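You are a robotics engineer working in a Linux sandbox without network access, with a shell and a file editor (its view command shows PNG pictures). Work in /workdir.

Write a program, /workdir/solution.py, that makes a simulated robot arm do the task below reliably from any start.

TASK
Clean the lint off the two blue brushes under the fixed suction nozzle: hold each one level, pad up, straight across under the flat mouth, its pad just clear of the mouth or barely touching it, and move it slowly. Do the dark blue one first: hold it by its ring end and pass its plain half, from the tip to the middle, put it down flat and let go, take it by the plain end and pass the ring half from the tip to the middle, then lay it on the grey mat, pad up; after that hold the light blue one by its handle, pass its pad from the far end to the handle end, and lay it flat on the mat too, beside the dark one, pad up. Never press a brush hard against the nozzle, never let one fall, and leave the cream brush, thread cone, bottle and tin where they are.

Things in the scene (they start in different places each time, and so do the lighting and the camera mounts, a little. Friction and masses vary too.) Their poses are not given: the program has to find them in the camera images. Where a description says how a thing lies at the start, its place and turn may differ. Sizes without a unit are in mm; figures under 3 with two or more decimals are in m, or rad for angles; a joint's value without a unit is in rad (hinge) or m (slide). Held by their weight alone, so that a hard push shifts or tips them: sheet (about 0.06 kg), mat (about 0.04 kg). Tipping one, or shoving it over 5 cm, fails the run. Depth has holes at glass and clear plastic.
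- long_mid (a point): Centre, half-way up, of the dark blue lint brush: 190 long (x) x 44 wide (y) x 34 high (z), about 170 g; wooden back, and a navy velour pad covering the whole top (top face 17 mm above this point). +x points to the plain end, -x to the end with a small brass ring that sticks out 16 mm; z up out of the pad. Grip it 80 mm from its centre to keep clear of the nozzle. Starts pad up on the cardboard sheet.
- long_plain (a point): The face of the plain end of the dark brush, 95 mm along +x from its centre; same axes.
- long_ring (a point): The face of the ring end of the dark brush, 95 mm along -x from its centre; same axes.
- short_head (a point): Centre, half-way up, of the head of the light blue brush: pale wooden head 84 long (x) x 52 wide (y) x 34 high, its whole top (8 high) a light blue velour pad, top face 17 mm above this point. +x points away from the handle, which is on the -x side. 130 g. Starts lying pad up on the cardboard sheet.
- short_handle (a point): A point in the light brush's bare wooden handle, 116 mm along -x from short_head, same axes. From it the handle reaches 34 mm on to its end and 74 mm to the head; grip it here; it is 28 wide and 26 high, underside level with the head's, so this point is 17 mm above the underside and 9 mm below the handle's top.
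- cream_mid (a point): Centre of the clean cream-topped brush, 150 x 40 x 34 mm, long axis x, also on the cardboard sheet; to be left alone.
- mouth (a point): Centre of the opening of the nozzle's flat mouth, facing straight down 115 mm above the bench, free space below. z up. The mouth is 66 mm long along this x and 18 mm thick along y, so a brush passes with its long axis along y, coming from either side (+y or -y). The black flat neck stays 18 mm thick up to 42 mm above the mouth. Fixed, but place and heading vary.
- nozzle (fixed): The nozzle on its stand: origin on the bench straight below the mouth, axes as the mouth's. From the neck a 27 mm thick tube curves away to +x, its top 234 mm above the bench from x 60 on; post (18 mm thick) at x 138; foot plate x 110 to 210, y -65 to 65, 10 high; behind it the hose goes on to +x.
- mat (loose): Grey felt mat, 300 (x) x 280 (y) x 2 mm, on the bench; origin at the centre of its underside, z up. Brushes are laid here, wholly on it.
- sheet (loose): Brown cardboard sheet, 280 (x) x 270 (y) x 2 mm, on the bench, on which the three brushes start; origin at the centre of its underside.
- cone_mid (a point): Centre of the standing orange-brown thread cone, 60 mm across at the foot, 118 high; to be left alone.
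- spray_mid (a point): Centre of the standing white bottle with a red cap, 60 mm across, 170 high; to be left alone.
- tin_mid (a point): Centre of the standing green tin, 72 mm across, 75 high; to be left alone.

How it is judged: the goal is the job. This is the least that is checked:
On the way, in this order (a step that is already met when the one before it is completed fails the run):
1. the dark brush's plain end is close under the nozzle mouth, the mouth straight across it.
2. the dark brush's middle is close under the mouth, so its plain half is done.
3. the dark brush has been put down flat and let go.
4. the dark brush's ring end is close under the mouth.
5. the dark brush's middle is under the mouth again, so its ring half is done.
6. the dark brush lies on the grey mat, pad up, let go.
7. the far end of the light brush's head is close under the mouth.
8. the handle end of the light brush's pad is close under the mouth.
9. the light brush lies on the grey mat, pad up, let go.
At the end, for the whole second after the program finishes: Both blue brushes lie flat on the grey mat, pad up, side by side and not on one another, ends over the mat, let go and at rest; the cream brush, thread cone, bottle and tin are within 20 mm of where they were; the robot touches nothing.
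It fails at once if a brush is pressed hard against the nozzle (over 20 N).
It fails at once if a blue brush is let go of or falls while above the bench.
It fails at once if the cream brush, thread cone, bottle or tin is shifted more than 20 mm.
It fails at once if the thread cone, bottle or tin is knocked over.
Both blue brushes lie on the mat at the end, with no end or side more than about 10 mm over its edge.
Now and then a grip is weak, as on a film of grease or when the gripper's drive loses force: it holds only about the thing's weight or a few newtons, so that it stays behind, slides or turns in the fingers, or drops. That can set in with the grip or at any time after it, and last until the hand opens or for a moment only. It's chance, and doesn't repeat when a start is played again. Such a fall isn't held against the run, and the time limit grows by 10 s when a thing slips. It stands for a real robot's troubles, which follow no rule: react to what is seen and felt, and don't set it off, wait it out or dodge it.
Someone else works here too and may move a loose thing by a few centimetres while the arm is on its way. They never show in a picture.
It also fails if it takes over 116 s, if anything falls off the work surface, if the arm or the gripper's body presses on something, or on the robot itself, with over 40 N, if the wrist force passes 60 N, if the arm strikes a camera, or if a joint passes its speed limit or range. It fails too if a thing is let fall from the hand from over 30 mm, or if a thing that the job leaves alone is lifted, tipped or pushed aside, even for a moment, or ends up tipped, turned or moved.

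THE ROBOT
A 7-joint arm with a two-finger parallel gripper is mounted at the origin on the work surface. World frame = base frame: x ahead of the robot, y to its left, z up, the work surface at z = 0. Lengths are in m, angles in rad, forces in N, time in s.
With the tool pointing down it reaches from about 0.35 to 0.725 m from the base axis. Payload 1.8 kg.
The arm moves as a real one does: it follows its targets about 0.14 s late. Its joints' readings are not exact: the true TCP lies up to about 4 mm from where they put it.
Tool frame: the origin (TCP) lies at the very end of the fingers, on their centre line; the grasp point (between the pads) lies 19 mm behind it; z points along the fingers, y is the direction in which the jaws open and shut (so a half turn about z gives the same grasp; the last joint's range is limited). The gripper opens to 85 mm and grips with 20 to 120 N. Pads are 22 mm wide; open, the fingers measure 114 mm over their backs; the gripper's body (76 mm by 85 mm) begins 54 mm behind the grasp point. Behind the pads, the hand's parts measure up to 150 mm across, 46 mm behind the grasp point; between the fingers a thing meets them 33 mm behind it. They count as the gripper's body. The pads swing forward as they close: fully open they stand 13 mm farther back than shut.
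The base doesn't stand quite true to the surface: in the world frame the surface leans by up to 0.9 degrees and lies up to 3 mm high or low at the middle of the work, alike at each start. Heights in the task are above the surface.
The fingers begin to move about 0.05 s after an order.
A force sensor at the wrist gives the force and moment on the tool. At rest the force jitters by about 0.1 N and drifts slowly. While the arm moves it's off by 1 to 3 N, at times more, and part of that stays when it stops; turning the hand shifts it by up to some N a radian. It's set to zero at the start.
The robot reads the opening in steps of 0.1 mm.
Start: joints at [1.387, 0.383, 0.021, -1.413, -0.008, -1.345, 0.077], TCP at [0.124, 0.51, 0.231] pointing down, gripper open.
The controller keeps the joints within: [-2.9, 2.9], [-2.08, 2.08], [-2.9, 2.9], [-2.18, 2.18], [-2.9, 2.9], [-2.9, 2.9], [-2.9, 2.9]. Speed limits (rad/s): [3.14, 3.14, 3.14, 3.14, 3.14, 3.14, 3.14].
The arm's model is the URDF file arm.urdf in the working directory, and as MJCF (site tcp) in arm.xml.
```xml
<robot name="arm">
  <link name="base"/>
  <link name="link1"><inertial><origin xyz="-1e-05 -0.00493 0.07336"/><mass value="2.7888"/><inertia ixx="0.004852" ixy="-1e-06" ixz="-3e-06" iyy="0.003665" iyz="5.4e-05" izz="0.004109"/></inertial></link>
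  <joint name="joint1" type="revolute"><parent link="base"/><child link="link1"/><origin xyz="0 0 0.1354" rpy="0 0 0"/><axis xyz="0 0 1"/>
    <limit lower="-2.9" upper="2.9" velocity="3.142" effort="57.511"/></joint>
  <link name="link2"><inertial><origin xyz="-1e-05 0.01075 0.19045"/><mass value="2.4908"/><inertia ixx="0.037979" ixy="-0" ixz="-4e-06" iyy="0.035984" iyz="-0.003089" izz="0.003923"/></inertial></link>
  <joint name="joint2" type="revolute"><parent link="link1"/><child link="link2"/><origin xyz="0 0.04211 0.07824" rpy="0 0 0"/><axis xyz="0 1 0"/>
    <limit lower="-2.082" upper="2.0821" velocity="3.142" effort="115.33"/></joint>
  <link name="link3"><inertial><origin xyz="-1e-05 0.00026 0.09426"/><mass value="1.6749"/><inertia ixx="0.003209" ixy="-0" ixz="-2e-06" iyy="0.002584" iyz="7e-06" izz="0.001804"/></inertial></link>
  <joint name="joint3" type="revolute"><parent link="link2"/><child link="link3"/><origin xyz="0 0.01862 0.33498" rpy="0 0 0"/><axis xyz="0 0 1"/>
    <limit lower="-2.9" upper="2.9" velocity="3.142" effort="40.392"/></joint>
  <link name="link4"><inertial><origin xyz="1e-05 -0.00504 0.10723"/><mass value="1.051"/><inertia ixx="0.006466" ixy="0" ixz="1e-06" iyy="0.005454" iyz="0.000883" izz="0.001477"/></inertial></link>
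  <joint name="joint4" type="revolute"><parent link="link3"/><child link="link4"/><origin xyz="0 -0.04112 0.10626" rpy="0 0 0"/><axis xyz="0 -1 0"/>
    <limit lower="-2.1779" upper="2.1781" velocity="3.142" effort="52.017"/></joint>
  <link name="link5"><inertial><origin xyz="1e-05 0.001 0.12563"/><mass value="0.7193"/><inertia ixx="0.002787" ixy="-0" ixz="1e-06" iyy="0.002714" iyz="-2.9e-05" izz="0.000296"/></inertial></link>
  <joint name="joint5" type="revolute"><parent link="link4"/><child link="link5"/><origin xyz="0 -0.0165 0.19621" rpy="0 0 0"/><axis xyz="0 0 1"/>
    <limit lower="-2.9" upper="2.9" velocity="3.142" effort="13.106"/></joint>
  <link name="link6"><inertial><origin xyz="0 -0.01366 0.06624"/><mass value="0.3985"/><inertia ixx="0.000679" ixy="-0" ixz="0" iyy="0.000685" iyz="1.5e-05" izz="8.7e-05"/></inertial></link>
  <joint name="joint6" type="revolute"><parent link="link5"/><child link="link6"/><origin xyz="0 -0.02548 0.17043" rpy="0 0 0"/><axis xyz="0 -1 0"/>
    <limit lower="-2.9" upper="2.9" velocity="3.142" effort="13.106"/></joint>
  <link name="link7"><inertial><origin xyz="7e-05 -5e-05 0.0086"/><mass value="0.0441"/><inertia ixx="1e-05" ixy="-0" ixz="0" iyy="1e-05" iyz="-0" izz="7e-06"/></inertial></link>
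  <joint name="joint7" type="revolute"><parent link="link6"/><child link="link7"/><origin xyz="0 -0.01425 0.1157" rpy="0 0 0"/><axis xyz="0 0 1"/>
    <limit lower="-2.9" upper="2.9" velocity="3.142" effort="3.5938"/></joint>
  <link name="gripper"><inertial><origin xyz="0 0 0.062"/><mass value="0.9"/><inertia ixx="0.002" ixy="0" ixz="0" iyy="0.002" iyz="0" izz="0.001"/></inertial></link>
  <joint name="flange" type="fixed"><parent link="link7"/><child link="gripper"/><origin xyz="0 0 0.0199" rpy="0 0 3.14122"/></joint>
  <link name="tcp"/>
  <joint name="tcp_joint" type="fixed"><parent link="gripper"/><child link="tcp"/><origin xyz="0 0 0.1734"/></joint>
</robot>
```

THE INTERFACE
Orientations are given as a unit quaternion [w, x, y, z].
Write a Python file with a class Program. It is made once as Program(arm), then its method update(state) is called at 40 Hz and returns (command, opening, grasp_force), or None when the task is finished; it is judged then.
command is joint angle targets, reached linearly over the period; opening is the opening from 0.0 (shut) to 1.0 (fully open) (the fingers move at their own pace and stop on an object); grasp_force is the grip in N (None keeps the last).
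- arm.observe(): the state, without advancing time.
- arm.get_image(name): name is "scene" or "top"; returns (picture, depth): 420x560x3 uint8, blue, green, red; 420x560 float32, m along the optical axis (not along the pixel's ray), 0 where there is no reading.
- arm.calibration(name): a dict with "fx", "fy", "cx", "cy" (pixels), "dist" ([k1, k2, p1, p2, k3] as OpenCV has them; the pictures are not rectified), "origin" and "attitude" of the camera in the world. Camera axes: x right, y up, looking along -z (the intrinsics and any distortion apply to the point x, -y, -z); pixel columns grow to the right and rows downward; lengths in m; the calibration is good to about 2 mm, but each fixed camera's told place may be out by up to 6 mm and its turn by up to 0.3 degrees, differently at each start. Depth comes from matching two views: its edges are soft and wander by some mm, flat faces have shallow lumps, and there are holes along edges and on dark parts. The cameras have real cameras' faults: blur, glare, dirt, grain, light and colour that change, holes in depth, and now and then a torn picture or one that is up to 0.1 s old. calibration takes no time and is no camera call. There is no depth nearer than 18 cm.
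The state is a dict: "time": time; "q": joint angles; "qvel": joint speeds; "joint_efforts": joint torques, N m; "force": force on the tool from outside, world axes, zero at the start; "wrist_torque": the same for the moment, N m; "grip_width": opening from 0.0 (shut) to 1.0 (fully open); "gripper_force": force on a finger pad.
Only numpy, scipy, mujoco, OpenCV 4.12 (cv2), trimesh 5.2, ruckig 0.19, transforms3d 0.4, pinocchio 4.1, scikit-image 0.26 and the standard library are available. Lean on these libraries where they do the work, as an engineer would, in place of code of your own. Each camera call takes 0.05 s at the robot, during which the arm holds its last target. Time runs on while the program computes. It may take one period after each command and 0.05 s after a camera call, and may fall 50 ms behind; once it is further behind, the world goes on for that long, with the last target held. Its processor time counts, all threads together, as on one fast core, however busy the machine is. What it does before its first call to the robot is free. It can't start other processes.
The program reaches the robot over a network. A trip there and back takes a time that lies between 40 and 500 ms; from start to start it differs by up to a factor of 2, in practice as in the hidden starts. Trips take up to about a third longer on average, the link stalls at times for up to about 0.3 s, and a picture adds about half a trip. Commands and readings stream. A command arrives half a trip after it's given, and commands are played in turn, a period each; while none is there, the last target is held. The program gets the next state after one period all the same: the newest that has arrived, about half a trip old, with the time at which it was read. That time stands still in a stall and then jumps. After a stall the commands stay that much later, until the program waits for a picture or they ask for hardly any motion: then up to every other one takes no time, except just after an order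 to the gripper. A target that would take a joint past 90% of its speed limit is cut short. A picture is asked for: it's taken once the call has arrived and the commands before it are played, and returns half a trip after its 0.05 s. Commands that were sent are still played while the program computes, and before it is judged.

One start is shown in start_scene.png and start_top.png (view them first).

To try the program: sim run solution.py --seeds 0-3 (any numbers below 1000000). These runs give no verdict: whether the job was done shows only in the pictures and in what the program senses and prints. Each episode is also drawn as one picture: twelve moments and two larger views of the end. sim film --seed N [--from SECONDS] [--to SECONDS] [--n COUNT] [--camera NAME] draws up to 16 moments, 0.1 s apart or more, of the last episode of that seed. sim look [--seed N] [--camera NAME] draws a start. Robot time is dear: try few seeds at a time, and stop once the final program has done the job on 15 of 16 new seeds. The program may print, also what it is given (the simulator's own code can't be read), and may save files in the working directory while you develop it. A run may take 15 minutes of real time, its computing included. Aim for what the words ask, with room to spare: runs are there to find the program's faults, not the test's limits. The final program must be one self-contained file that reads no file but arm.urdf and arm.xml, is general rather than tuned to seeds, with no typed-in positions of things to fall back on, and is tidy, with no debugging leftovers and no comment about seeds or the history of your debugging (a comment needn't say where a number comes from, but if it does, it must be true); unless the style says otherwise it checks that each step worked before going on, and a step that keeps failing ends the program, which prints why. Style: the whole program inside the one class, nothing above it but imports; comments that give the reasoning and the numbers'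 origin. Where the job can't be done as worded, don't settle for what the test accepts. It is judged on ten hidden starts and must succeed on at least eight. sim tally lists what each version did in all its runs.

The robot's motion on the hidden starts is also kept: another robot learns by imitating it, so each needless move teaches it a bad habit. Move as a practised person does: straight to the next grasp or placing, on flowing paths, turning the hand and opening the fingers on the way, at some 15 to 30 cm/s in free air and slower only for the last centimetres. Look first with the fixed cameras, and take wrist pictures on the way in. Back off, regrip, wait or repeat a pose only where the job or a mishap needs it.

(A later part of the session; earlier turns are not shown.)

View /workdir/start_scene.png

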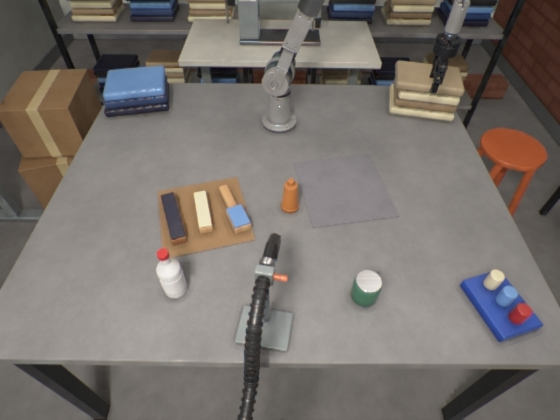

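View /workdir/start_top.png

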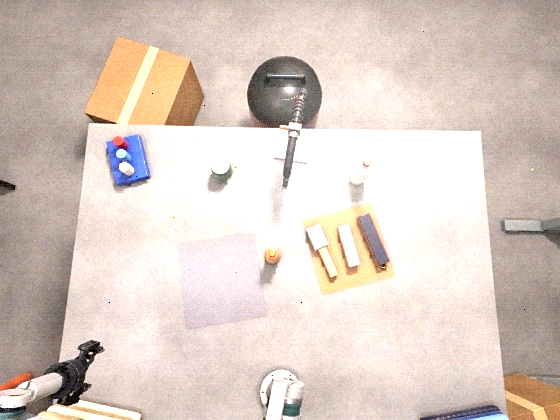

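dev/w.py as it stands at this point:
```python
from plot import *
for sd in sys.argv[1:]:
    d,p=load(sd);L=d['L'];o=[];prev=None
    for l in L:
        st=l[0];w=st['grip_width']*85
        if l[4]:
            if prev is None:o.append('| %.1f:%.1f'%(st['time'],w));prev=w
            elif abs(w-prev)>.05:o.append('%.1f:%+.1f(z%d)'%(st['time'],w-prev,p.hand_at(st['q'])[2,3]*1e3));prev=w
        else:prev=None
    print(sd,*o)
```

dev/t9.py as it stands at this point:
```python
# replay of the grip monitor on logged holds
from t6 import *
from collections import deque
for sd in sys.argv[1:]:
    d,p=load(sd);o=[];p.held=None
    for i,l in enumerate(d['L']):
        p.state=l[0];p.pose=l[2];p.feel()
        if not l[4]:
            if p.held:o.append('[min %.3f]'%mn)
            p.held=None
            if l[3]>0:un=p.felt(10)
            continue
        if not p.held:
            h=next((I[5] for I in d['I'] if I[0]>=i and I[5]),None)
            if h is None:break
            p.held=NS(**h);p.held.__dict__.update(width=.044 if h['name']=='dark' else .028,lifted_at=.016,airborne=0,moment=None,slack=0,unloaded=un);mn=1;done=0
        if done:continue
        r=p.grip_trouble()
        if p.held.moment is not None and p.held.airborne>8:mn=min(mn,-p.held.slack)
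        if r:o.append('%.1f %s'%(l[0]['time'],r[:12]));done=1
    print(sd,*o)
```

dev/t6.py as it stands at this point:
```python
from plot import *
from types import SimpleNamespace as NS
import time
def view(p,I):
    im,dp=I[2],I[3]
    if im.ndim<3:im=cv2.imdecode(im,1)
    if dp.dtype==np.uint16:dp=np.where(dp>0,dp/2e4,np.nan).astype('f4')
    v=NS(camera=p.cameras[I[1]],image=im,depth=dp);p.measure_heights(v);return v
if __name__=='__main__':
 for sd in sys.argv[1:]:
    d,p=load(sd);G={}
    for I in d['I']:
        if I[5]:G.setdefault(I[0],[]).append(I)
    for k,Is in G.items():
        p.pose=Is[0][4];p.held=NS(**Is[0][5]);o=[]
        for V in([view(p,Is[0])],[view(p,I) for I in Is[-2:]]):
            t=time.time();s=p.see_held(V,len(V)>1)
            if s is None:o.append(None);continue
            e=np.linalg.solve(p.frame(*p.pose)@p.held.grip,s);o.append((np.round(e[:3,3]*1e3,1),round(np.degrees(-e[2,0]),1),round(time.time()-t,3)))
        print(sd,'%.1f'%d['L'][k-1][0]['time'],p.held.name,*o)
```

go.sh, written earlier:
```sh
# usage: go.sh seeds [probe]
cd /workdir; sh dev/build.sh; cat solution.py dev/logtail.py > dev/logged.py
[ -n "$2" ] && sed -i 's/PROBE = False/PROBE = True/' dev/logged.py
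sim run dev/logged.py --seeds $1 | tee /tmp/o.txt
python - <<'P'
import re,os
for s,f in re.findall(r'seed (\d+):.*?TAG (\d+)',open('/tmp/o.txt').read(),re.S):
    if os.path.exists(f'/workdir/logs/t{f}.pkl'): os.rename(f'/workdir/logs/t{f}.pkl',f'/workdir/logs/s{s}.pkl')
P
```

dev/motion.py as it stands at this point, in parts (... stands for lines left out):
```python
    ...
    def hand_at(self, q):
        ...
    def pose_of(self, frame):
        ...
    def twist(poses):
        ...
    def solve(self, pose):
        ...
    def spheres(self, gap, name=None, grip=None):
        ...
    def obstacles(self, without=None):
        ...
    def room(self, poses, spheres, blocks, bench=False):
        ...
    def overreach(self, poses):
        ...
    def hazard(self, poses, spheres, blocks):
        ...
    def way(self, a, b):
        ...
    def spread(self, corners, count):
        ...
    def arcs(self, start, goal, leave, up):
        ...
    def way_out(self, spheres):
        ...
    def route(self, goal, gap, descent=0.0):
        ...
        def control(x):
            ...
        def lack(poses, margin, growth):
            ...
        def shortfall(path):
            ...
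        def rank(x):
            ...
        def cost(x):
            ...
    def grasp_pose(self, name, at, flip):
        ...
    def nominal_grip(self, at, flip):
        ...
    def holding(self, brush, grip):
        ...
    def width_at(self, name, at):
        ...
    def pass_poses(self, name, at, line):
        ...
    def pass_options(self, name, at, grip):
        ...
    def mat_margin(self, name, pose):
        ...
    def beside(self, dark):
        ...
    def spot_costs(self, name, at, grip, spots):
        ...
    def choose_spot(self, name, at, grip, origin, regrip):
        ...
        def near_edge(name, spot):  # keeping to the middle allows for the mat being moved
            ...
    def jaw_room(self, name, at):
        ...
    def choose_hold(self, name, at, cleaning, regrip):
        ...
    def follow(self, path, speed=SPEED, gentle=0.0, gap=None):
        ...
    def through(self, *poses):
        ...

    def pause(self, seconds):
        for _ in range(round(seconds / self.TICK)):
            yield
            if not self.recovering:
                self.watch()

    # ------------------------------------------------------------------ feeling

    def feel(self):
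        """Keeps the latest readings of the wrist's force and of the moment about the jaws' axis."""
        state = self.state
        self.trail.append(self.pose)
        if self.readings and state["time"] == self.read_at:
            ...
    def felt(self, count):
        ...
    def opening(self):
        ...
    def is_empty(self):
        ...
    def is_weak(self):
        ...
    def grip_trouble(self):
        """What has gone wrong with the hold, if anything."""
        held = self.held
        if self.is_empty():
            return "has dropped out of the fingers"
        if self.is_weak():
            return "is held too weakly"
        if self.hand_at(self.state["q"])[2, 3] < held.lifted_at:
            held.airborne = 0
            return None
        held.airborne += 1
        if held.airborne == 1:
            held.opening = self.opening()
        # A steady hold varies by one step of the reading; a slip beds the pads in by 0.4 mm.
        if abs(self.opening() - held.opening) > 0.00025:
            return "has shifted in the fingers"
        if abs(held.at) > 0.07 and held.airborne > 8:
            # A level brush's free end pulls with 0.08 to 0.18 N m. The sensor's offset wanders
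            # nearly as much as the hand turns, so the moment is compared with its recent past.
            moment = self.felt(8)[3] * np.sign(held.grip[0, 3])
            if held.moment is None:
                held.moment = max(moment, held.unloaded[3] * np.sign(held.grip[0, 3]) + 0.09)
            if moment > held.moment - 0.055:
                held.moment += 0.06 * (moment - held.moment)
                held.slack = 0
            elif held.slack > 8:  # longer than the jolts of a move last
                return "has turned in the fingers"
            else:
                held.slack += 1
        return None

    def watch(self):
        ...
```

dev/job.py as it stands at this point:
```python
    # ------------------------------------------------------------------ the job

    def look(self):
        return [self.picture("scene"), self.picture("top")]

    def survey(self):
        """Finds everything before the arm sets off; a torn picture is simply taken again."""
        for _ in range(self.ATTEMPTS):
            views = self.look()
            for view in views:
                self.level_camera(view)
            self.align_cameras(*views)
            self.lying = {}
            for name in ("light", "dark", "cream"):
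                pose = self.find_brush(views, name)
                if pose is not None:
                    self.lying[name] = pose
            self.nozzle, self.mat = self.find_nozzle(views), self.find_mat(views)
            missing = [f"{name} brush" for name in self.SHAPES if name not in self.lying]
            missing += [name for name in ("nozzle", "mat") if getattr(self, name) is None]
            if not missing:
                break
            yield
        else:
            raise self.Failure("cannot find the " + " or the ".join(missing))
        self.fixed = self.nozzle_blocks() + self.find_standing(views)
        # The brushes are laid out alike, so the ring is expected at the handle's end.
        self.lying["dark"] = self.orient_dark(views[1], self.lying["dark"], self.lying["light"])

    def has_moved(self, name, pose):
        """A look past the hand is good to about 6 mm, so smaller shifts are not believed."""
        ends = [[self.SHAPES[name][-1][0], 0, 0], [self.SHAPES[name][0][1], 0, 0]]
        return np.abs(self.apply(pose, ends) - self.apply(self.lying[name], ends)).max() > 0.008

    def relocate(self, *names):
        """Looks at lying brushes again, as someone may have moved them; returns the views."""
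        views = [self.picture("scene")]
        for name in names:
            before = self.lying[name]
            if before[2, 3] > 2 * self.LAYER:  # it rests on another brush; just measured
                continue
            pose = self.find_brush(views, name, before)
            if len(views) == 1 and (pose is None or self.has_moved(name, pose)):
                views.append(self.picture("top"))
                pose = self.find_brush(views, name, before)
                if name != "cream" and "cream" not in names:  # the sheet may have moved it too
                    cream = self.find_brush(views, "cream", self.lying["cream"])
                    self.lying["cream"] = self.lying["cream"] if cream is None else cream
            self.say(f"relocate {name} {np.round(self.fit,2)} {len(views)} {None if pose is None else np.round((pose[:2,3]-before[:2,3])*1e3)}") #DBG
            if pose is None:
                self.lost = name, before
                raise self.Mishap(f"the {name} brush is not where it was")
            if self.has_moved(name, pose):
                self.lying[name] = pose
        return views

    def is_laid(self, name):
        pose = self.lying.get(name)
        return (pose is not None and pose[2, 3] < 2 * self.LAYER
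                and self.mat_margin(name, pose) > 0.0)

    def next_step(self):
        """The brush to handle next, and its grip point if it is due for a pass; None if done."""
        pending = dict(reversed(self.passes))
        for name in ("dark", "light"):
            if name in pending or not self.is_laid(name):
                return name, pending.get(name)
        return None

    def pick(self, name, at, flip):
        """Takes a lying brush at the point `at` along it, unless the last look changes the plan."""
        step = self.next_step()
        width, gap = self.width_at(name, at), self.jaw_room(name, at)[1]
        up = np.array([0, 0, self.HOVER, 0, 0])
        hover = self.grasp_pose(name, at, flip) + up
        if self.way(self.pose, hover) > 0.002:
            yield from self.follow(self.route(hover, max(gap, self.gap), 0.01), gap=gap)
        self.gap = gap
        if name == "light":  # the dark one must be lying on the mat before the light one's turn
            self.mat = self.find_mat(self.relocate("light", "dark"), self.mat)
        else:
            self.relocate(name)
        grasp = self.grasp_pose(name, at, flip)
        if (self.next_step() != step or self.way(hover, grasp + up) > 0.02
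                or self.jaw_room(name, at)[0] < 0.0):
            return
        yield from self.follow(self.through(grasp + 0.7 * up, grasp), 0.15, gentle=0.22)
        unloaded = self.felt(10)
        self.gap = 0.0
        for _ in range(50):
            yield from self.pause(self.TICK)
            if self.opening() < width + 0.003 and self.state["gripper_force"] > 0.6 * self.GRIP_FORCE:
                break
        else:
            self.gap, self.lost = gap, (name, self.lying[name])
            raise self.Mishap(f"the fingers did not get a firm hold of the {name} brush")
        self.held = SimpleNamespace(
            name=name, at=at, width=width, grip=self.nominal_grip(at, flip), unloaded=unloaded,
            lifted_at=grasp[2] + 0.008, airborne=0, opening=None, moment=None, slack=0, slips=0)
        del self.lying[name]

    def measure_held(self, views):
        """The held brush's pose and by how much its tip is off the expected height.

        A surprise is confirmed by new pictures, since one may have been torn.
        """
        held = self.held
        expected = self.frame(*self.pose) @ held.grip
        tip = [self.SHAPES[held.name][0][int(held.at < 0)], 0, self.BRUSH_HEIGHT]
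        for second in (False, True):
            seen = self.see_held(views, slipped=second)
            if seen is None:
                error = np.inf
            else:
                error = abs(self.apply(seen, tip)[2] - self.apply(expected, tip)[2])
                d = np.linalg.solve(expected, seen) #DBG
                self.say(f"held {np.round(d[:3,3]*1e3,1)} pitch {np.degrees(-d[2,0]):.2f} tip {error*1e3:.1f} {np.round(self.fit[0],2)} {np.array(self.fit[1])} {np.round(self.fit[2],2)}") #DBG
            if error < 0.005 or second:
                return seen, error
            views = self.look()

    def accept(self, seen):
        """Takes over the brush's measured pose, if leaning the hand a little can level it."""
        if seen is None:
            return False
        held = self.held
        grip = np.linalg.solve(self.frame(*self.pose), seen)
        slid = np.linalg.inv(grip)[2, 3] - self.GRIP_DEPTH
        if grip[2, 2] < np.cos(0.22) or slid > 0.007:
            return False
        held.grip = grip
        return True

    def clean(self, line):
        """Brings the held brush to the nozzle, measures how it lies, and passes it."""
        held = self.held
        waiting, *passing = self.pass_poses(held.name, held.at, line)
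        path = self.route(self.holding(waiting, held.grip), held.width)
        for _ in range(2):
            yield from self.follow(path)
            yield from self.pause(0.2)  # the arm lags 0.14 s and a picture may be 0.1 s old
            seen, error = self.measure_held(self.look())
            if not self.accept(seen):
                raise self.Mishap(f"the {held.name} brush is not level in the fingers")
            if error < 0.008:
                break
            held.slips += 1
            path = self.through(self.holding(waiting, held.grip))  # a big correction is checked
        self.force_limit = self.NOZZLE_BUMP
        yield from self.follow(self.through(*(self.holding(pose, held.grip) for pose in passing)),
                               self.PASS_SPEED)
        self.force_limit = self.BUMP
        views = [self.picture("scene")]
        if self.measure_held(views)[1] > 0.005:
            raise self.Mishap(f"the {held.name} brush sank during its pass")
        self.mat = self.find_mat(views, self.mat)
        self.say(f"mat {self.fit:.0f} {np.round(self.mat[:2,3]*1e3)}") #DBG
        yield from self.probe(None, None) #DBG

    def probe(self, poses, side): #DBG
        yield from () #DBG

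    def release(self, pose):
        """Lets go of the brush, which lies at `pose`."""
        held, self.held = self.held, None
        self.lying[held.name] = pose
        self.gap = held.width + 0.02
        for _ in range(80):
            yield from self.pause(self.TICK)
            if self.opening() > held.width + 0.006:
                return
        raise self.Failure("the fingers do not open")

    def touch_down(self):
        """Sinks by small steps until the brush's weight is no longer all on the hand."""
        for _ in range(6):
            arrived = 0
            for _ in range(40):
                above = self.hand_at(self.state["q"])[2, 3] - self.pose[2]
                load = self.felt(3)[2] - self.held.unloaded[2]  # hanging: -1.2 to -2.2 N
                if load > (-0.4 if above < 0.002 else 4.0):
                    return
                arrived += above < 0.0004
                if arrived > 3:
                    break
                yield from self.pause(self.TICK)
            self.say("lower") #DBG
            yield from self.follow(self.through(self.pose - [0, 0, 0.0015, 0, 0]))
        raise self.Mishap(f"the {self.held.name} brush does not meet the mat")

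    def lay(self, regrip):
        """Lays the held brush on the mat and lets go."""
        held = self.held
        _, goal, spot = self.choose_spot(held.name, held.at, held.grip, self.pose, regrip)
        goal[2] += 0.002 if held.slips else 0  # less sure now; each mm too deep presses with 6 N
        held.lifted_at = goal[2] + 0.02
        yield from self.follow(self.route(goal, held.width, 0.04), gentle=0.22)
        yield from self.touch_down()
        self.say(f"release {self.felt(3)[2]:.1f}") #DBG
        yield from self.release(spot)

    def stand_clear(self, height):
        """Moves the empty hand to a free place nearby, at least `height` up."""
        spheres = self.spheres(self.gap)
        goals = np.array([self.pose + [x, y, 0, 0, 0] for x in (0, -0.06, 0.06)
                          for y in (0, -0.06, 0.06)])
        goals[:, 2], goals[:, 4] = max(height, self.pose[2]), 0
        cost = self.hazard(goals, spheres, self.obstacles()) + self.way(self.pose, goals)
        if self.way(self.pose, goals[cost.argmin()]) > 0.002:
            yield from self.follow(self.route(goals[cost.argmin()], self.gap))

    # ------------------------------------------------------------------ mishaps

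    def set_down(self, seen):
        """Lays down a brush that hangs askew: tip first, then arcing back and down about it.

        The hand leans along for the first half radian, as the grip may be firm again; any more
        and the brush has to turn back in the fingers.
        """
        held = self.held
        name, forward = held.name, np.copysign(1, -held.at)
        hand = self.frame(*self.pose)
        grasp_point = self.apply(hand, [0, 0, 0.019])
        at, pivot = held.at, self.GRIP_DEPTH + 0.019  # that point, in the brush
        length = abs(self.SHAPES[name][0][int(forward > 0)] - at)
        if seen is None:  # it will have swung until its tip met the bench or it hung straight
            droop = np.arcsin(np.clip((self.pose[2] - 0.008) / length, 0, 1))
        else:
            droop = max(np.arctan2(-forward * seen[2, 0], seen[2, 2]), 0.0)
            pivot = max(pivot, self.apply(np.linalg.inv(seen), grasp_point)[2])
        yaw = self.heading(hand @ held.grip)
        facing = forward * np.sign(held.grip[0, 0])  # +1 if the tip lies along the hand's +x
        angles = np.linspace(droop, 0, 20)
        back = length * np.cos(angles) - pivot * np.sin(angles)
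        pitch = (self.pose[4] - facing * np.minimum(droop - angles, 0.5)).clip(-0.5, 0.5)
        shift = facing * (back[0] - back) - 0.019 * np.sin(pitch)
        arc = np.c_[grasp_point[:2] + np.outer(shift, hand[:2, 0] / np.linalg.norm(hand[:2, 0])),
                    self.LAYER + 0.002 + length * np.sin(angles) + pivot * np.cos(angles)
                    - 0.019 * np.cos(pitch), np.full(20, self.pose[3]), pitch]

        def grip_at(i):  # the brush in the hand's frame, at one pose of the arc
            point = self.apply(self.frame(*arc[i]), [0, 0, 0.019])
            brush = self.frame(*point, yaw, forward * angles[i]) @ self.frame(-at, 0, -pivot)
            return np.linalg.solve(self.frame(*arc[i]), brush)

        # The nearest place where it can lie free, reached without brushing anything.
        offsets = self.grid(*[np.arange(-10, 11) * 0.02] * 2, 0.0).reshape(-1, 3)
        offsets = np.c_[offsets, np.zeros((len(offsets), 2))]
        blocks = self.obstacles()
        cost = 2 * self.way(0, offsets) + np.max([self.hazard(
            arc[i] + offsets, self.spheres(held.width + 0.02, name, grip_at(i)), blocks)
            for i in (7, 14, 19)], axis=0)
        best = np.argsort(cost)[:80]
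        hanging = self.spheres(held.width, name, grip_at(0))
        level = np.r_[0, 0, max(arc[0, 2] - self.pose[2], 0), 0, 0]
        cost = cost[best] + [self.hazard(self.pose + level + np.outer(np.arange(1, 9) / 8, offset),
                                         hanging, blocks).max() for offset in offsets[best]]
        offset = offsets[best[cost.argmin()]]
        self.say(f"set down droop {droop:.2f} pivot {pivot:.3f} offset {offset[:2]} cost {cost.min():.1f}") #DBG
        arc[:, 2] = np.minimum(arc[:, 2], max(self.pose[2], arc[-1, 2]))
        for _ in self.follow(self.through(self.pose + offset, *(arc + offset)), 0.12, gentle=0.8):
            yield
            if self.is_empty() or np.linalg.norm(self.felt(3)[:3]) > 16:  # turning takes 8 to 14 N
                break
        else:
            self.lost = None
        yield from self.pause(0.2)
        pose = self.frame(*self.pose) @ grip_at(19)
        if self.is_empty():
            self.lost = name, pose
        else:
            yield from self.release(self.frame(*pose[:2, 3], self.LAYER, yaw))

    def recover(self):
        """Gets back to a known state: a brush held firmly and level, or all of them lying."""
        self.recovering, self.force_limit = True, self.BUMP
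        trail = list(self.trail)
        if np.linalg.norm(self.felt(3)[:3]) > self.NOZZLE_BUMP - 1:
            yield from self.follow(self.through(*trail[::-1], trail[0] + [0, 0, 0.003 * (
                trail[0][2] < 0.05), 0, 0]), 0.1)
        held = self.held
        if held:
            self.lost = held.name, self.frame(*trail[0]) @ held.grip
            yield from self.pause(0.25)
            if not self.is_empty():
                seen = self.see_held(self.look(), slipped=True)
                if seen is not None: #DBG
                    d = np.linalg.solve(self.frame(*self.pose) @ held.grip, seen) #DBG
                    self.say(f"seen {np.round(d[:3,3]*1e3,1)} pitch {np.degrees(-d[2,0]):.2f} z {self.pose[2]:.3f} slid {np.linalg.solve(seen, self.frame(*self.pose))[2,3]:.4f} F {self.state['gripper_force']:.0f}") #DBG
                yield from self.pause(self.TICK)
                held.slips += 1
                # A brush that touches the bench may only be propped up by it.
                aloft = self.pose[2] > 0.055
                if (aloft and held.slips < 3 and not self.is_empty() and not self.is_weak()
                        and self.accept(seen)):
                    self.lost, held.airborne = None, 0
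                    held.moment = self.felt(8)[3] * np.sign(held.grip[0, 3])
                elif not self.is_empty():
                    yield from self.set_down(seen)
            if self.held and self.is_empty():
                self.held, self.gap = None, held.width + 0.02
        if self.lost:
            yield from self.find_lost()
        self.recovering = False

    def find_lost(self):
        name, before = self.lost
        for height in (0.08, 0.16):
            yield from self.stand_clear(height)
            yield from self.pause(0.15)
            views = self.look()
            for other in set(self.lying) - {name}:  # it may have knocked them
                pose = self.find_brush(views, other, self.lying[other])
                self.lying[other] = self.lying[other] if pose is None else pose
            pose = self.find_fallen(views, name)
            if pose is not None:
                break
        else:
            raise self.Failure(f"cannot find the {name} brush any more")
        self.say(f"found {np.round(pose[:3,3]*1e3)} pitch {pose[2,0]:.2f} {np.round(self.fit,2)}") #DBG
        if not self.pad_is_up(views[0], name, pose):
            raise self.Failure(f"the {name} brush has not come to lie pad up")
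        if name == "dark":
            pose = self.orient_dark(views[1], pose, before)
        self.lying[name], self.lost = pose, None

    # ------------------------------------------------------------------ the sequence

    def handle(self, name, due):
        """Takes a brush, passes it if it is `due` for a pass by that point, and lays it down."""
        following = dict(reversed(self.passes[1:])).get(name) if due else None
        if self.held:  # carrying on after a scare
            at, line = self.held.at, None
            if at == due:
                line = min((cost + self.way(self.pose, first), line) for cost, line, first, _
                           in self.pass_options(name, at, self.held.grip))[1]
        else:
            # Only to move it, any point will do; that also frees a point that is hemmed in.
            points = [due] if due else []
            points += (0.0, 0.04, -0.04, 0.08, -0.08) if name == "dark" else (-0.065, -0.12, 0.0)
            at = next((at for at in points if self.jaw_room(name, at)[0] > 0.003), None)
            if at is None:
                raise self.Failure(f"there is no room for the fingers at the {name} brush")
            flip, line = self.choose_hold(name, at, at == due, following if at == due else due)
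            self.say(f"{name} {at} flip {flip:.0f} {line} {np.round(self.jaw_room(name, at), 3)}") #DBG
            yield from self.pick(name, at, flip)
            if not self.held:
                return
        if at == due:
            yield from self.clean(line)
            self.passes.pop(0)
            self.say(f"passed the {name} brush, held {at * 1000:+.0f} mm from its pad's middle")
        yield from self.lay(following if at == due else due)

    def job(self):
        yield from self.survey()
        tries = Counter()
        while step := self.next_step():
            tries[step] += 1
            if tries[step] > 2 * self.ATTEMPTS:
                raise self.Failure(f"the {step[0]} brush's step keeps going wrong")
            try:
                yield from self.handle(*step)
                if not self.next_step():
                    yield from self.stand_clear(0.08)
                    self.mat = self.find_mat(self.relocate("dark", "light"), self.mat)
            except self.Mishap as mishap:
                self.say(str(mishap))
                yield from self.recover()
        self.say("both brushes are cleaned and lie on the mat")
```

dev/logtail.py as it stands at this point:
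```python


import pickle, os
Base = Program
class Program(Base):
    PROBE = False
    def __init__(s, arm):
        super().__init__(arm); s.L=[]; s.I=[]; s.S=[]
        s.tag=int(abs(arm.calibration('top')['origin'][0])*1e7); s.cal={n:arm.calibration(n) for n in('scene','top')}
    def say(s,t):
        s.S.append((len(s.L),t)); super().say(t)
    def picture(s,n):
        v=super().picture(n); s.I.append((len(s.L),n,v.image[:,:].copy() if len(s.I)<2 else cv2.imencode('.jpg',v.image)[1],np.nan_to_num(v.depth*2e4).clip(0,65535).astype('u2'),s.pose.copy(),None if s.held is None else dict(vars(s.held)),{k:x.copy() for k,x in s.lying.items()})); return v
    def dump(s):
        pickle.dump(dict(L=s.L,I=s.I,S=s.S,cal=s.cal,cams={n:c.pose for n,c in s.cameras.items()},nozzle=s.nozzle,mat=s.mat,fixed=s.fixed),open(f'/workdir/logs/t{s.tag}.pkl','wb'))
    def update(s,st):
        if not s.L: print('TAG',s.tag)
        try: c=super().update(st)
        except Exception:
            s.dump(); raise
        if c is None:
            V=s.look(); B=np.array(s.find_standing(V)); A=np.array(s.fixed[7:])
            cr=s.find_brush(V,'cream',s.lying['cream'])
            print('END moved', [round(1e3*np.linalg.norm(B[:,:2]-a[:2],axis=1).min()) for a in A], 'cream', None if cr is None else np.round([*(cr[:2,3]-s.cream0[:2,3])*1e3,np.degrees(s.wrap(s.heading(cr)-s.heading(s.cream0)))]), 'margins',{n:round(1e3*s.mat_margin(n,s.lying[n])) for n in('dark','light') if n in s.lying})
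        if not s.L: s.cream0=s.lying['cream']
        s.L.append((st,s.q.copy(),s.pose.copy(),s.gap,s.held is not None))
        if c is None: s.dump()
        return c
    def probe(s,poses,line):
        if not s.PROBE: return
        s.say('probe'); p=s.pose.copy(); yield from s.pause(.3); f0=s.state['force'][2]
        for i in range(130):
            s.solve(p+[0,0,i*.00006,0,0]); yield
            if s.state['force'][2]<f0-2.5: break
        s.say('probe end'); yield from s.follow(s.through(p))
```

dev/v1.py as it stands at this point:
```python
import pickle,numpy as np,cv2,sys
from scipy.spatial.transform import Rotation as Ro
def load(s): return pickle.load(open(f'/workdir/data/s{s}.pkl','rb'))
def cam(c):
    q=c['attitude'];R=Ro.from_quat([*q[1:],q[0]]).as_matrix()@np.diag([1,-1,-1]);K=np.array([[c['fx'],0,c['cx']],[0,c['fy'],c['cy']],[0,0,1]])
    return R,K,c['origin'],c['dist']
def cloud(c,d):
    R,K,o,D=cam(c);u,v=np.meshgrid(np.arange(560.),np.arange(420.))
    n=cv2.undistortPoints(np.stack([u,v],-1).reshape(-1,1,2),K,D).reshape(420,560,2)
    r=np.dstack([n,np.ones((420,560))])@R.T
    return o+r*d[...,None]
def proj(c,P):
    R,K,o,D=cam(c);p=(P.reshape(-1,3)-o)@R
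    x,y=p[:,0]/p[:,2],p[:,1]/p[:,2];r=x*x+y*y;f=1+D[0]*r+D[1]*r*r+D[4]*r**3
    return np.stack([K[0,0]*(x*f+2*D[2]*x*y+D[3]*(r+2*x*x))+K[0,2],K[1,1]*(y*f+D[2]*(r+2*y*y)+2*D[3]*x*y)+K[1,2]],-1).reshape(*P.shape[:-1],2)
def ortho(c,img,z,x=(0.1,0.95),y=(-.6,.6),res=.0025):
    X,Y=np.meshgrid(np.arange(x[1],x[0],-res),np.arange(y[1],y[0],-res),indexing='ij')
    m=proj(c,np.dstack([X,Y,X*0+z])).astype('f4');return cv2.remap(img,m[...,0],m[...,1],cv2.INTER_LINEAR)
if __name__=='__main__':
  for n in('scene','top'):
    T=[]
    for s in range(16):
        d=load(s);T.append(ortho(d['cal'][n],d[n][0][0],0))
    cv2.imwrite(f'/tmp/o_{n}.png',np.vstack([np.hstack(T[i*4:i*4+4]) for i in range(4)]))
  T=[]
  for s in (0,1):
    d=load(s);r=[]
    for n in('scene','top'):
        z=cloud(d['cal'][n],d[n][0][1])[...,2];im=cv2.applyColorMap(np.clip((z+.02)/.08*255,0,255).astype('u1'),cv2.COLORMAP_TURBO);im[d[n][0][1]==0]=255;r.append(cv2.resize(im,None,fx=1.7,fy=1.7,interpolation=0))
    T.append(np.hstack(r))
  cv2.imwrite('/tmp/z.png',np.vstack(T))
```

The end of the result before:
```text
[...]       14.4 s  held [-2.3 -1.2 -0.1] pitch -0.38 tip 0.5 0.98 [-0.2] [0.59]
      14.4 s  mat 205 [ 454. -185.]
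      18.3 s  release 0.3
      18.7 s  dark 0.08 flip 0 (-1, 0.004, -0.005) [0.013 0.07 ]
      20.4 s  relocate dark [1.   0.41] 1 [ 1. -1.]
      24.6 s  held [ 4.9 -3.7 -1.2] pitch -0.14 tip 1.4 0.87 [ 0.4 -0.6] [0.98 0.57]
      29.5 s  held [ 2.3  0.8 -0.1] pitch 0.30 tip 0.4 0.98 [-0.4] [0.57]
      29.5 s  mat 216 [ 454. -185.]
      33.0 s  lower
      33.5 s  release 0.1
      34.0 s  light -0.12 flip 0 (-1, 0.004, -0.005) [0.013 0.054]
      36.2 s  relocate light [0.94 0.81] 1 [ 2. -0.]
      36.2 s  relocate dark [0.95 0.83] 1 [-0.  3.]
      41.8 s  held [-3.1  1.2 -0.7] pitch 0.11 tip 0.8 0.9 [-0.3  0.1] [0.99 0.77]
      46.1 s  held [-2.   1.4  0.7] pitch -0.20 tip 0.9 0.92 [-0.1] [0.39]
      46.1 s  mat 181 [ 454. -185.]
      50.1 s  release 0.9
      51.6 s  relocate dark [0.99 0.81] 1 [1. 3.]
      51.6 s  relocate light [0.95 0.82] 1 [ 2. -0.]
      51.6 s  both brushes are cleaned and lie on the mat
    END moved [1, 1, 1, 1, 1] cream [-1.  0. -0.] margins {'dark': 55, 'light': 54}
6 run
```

```bash
cd /workdir/dev; python plot.py 13 37 48; python w.py 10 11 12 13 14 15; python t9.py 10 11 12 13 14 15
cat > t10.py <<'E'
from t6 import *
R=[]
for sd in sys.argv[1:]:
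    d,p=load(sd);r=[]
    for I in d['I']:
        if I[5] and I[1]=='scene':
            v=view(p,I);u,w=np.int32(p.project(v.camera,p.apply(d['nozzle'],[0,0,.115])));r.append(cv2.resize(v.image[w-60:w+40,u-100:u+100],None,fx=1.6,fy=1.6,interpolation=2))
    R.append(np.hstack(r[:6]))
cv2.imwrite('/tmp/p2.png',np.vstack(R))
E
python t10.py 10 11 12 13 14 15
```

View /tmp/p.png

View /tmp/p2.png

```text
10 | 5.2:41.7 6.0:-0.1(z21) | 20.9:41.7 | 36.8:26.5 36.9:-0.7(z8)
11 | 5.9:41.7 6.5:-0.1(z10) | 22.3:42.5 22.4:-0.8(z8) | 39.8:25.8
12 | 7.0:42.5 7.1:-0.8(z8) | 23.4:41.7 23.5:-0.1(z8) | 42.9:25.8
13 | 7.1:41.7 7.1:-0.1(z8) | 22.9:41.6 | 38.2:26.5 38.2:-0.7(z8)
14 | 7.5:42.5 7.5:-0.8(z9) | 23.0:41.7 | 38.0:25.8
15 | 5.9:41.7 | 22.4:41.7 | 38.5:25.8
10 [min 0.000] [min -3.000] [min 0.000]
11 [min -5.000] [min 0.000] [min 0.000]
12 [min 0.000] [min 0.000] [min 0.000]
13 [min -6.000] [min 0.000] 45.0 has turned i [min -9.000]
14 [min -1.000] [min 0.000] [min 0.000]
15 [min 0.000] [min 0.000] [min 0.000]
```

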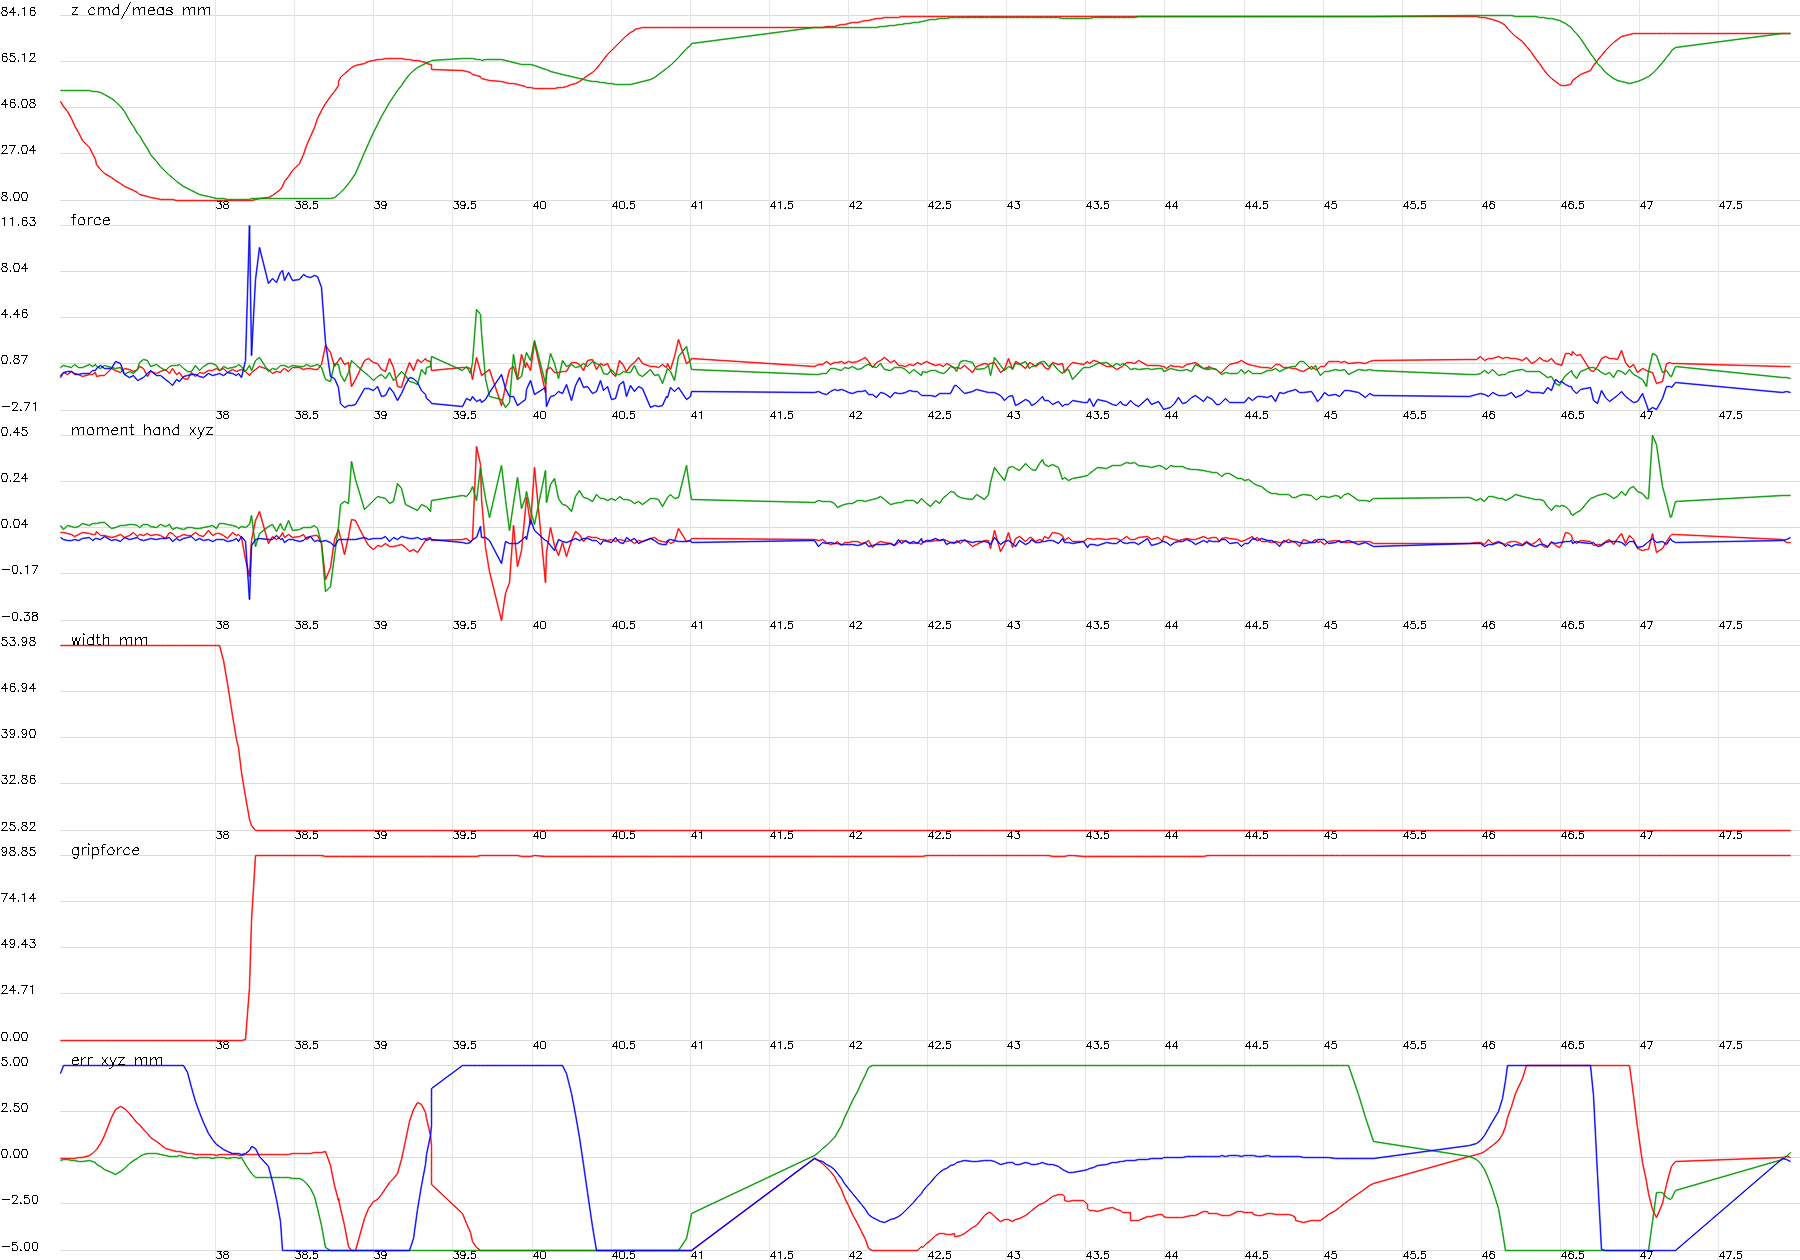

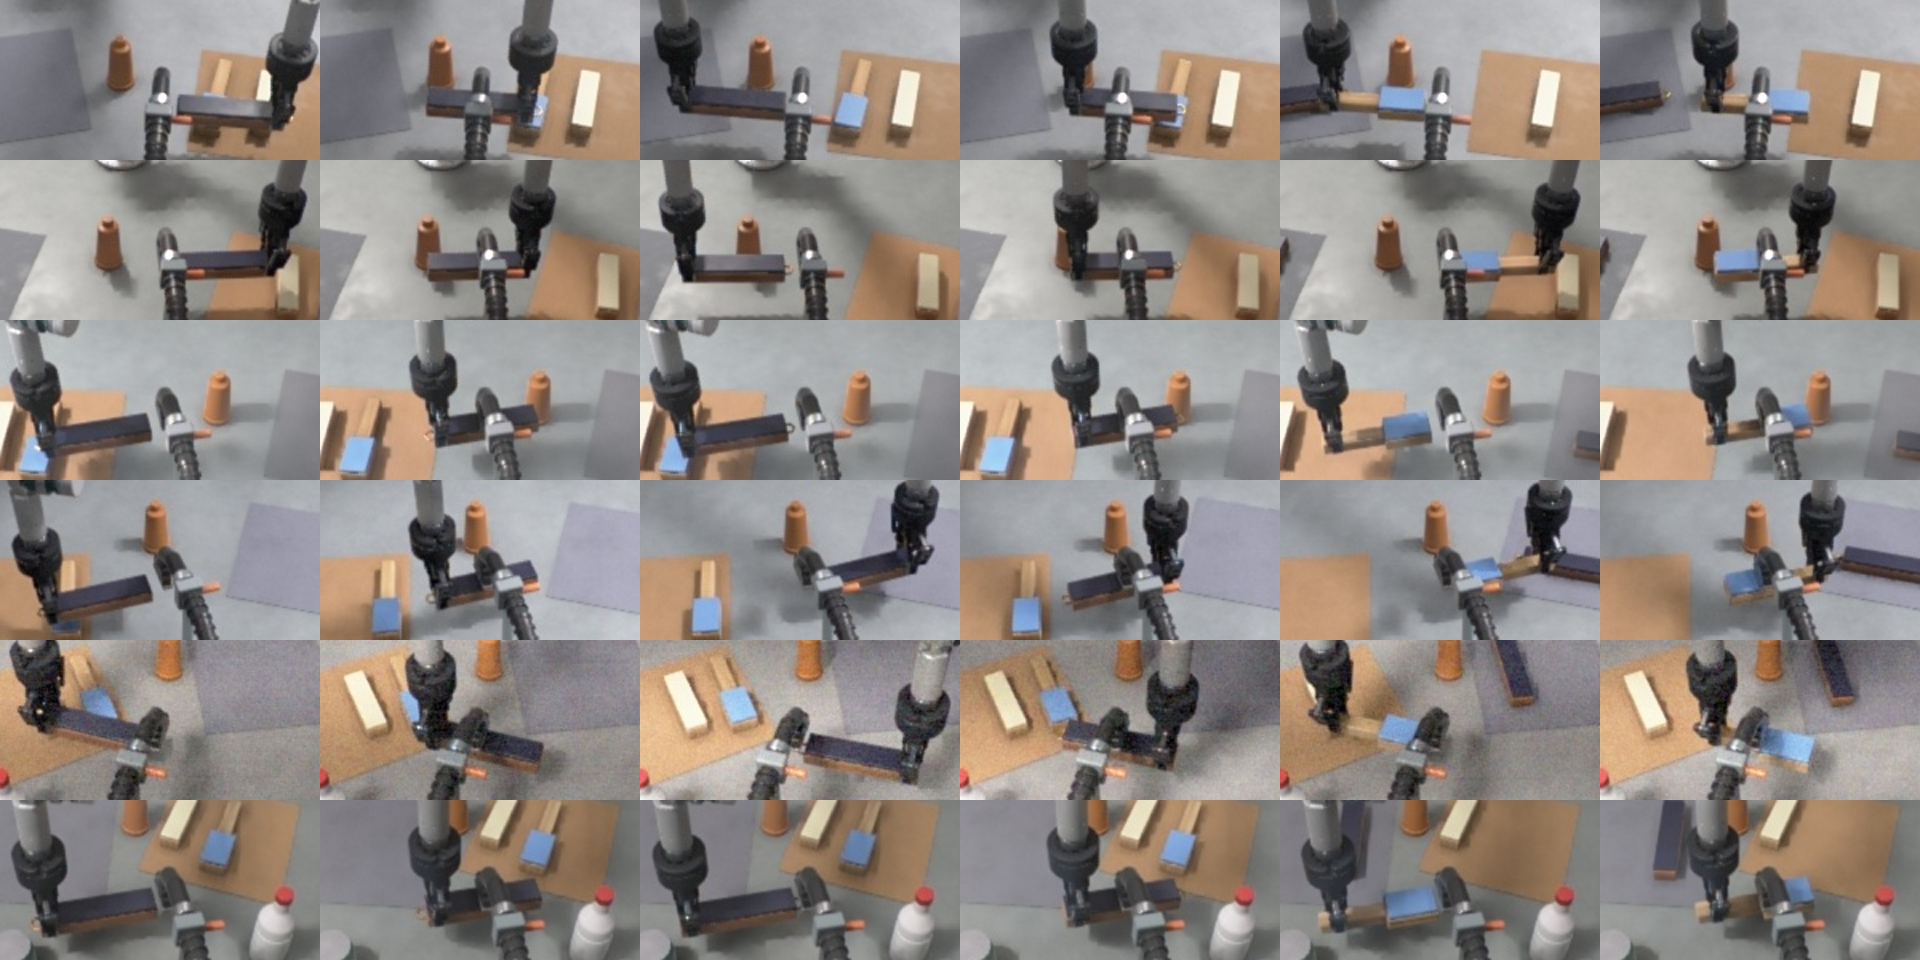

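```bash
cd /workdir/dev; python - <<'E'
s=open('motion.py').read()
s=s.replace('''                held.moment += 0.06 * (moment - held.moment)
''','''                if self.force_limit != self.NOZZLE_BUMP:  # a pad grazing the mouth adds to it
                    held.moment += 0.06 * (moment - held.moment)
''').replace("held.slack > 8:","held.slack > 12:")
s=s.replace('''    # ------------------------------------------------------------------ feeling''','''    def arrive(self):
        """Waits until the readings show the arm, which follows late, on its target."""
        for _ in range(40):
            if np.linalg.norm(self.hand_at(self.state["q"])[:3, 3] - self.pose[:3]) < 0.001:
                return
            yield from self.pause(self.TICK)

    # ------------------------------------------------------------------ feeling''')
open('motion.py','w').write(s)
s=open('job.py').read()
s=s.replace("yield from self.pause(0.2)  # the arm lags 0.14 s and a picture may be 0.1 s old","yield from self.arrive()").replace("yield from self.pause(0.25)\n            if not self.is_empty","yield from self.arrive()\n            if not self.is_empty")
open('job.py','w').write(s)
s=open('logtail.py').read()
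s=s.replace("        if c is None: s.dump()\n","""        if c is None: s.dump()
        sl=s.SLIP.get(s.tag)
        if sl and c is not None:
            if s.held is not None and s.held is not s.lastheld: s.lastheld=s.held; s.nh+=1; s.wasp=False
            if s.force_limit==s.NOZZLE_BUMP: s.wasp=True
            if s.t0 is None and s.held is not None and s.nh==sl[0] and eval(sl[1]): s.t0=len(s.L); print('EMULATED SLIP',st['time'],s.pose)
            if s.t0 is not None and s.nh==sl[0] and s.held is not None and s.gap==0 and (len(s.L)-s.t0)*.025<sl[2] and st['grip_width']*.085>s.held.width-.004:
                c=(c[0],(s.held.width-sl[3])/.085,c[2])
""").replace("    PROBE = False\n","    PROBE = False\n    SLIP = {}\n    lastheld=None; nh=0; t0=None\n")
open('logtail.py','w').write(s)
E
sed -i 's|^sim run|[ -n "$SLIP" ] \&\& echo "Program.SLIP = $SLIP" >> dev/logged.py\nsim run|' go.sh
python - <<'E'
import pickle
print({s:int(abs(pickle.load(open(f'/workdir/data/s{s}.pkl','rb'))['cal']['top']['origin'][0])*1e7) for s in range(16)})
E
```

```text
{0: 3025699, 1: 2847424, 2: 2960892, 3: 3091031, 4: 2857460, 5: 2948321, 6: 3219580, 7: 2817846, 8: 3167551, 9: 2950350, 10: 3213866, 11: 2915408, 12: 3044329, 13: 3189236, 14: 3159323, 15: 2920790}
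```

```bash
cd /workdir/dev; export SLIP="{3213866:(1,'s.wasp and abs(s.pose[1]-s.nozzle[1,3])<.15',99,.0001), 2915408:(1,'s.wasp and s.pose[2]>.15',99,.0001), 3044329:(3,'s.wasp and abs(s.pose[1]-s.nozzle[1,3])<.15',.35,.0001)}"; sh go.sh 10-12 | grep -v -e TAG -e passed -e printed -e ' mat [0-9]'
```

```text
seed 10: ran (66.24 s, 1.31 s of it while the program computed)
  peaks (forces smoothed over 0.04 s; joint_speed as a share of its limit): {'wrist_N': 7.83, 'joint_speed': 0.51}
       0.0 s  dark -0.08 flip 0 (1, 0.028, 0.0) [0.013 0.07 ]
       3.8 s  relocate dark [0.93 0.83] 1 [3. 0.]
       8.3 s  held [ 1.1  0.9 -0.3] pitch 0.15 tip 0.5 0.95 [ 0.8 -1. ] [0.97 0.81]
    EMULATED SLIP 10.8917 [ 0.56811559  0.2111666   0.08405091 -1.67843798 -0.00253409]
      11.5 s  the dark brush is held too weakly
      12.0 s  seen [-12.7  -0.4 -38.5] pitch 21.37 z 0.084 slid 0.0158 F 9
      12.7 s  set down droop 0.38 pivot 0.033 offset [ 0.06 -0.06] cost 1.3
      16.1 s  dark -0.08 flip 0 (1, 0.028, 0.0) [0.013 0.07 ]
      17.3 s  relocate dark [0.97 0.72] 2 [ 0. -8.]
      21.4 s  held [ 2.1  1.4 -2.4] pitch 0.72 tip 3.6 0.97 [ 0.4 -0.6] [0.98 0.79]
      26.6 s  held [-4.4 -2.  -0.8] pitch 0.28 tip 1.2 0.94 [-0.1] [0.64]
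      30.7 s  release -0.3
      31.0 s  dark 0.08 flip 0 (-1, 0.028, 0.0) [0.013 0.07 ]
      32.7 s  relocate dark [0.98 0.67] 1 [-2.  1.]
      36.5 s  held [-0.2 -0.8 -1.4] pitch -0.66 tip 2.5 0.92 [0.1 0.3] [0.88 0.71]
      41.7 s  held [ 1.9 -0.1  1.1] pitch 0.71 tip 2.3 0.98 [-0.] [0.63]
      45.0 s  lower
      45.2 s  release 0.9
      45.6 s  light -0.12 flip 0 (-1, 0.028, 0.0) [0.013 0.054]
      48.6 s  relocate light [0.96 0.79] 1 [1. 1.]
      48.6 s  relocate dark [0.92 0.79] 1 [0. 2.]
      53.8 s  held [-1.   0.7 -1.4] pitch 0.22 tip 1.5 0.89 [-0.8  0.2] [0.89 0.75]
      58.7 s  held [-1.2 -0.   2. ] pitch -0.65 tip 2.4 0.92 [-0.] [0.83]
      61.9 s  lower
      62.2 s  release 0.5
      63.6 s  relocate dark [0.93 0.76] 1 [1. 3.]
      63.6 s  relocate light [0.91 0.76] 1 [1. 5.]
      63.6 s  both brushes are cleaned and lie on the mat
    END moved [1, 1, 1, 1, 0] cream [-1. -0. -0.] margins {'dark': 45, 'light': 44}
seed 11: ran (28.8 s, 0.85 s of it while the program computed)
  peaks (forces smoothed over 0.04 s; joint_speed as a share of its limit): {'wrist_N': 11.57, 'joint_speed': 0.64}
       0.0 s  dark -0.08 flip 3 (1, 0.028, 0.0) [0.013 0.07 ]
       3.7 s  relocate dark [0.97 0.82] 1 [ 2. -0.]
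       7.9 s  held [ 3.6 -2.9 -0.9] pitch 0.45 tip 1.7 0.94 [ 0.4 -0.2] [0.79 0.83]
      13.1 s  held [-1.  -0.2 -0.1] pitch 0.69 tip 1.3 0.98 [0.1] [0.57]
    EMULATED SLIP 15.1083 [0.37064207 0.07066333 0.15045799 1.09832572 0.00792872]
      15.8 s  the dark brush has shifted in the fingers
      17.5 s  set down droop 0.98 pivot 0.025 offset [ 0.04 -0.16] cost 0.3
      22.6 s  dark 0.08 flip 3 (-1, 0.028, 0.0) [0.013 0.07 ]
      24.3 s  relocate dark [0.94 0.86] 2 None
      24.3 s  the dark brush is not where it was
      25.9 s  found [ 352. -106.    2.] pitch -0.00 [0.91 0.87]
    Giving up: there is no room for the fingers at the dark brush
    END moved [1, 2, 63, 63, 2] cream [ 0. -1.  0.] margins {'dark': -160, 'light': -629}
seed 12: ran (75.76 s, 1.62 s of it while the program computed)
  peaks (forces smoothed over 0.04 s; joint_speed as a share of its limit): {'wrist_N': 9.54, 'joint_speed': 0.52}
       0.0 s  dark -0.08 flip 0 (-1, 0.028, 0.0) [0.013 0.07 ]
       5.1 s  relocate dark [0.95 0.83] 1 [-0.  1.]
       7.4 s  the dark brush is held too weakly
       8.3 s  seen [ -3.5  -0.3 -17.6] pitch 1.87 z 0.027 slid 0.0211 F 13
       9.0 s  set down droop 0.03 pivot 0.040 offset [0. 0.] cost 0.0
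      10.1 s  dark -0.08 flip 0 (-1, 0.028, 0.0) [0.013 0.07 ]
      11.2 s  relocate dark [0.98 0.8 ] 1 [2. 0.]
      15.7 s  held [ 7.   5.  -0.7] pitch -0.80 tip 0.6 0.97 [-0.2 -0.3] [0.98 0.62]
      20.8 s  held [-2.3 -0.5 -1.1] pitch 0.56 tip 2.0 0.93 [-0.2] [0.53]
      25.9 s  lower
      26.2 s  release -0.0
      26.6 s  dark 0.08 flip 0 (-1, 0.028, 0.0) [0.013 0.07 ]
      28.3 s  relocate dark [0.99 0.36] 1 [-3. -3.]
      34.9 s  held [ 0.8 -7.3 -1.6] pitch -0.02 tip 1.6 0.95 [-0.3 -0.1] [0.96 0.73]
    EMULATED SLIP 37.3833 [ 5.98990172e-01 -1.92556527e-01  8.55701029e-02 -1.32116576e+00
      3.35145508e-04]
      38.0 s  the dark brush is held too weakly
      38.8 s  found [ 593. -124.    2.] pitch -0.00 [0.93 0.83]
      38.8 s  dark 0.08 flip 0 (-1, 0.028, 0.0) [0.013 0.07 ]
      40.6 s  relocate dark [0.97 0.59] 1 [-0.  2.]
      44.1 s  held [ 1.9 -2.5 -1.6] pitch -1.00 tip 3.2 0.96 [-0.3  0.5] [0.91 0.78]
      49.4 s  held [ 0.1  1.3 -0.8] pitch -1.51 tip 3.4 0.96 [0.1] [0.52]
      54.2 s  lower
      54.7 s  release -0.2
      55.0 s  light -0.12 flip 3 (-1, 0.028, 0.0) [0.013 0.054]
      58.2 s  relocate light [0.94 0.8 ] 1 [2. 0.]
      58.2 s  relocate dark [0.97 0.76] 1 [ 3. -2.]
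      62.7 s  held [6.9 3.4 1.5] pitch -0.37 tip 1.7 0.94 [0.1 0.3] [0.99 0.86]
      67.4 s  held [-3.2  0.2 -1.8] pitch 1.01 tip 2.5 0.93 [-0.] [0.39]
      71.8 s  release 0.1
      73.2 s  relocate dark [0.99 0.77] 1 [ 3. -1.]
      73.2 s  relocate light [0.92 0.74] 1 [ 3. -1.]
      73.2 s  both brushes are cleaned and lie on the mat
    END moved [1, 1, 2, 2, 1] cream [-0.  1. -1.] margins {'dark': 45, 'light': 44}
seed 10 drawn, picture: /workdir/pics/film_37_10.png
seed 11 drawn, picture: /workdir/pics/film_37_11.png
seed 12 drawn, picture: /workdir/pics/film_37_12.png
3 run
```

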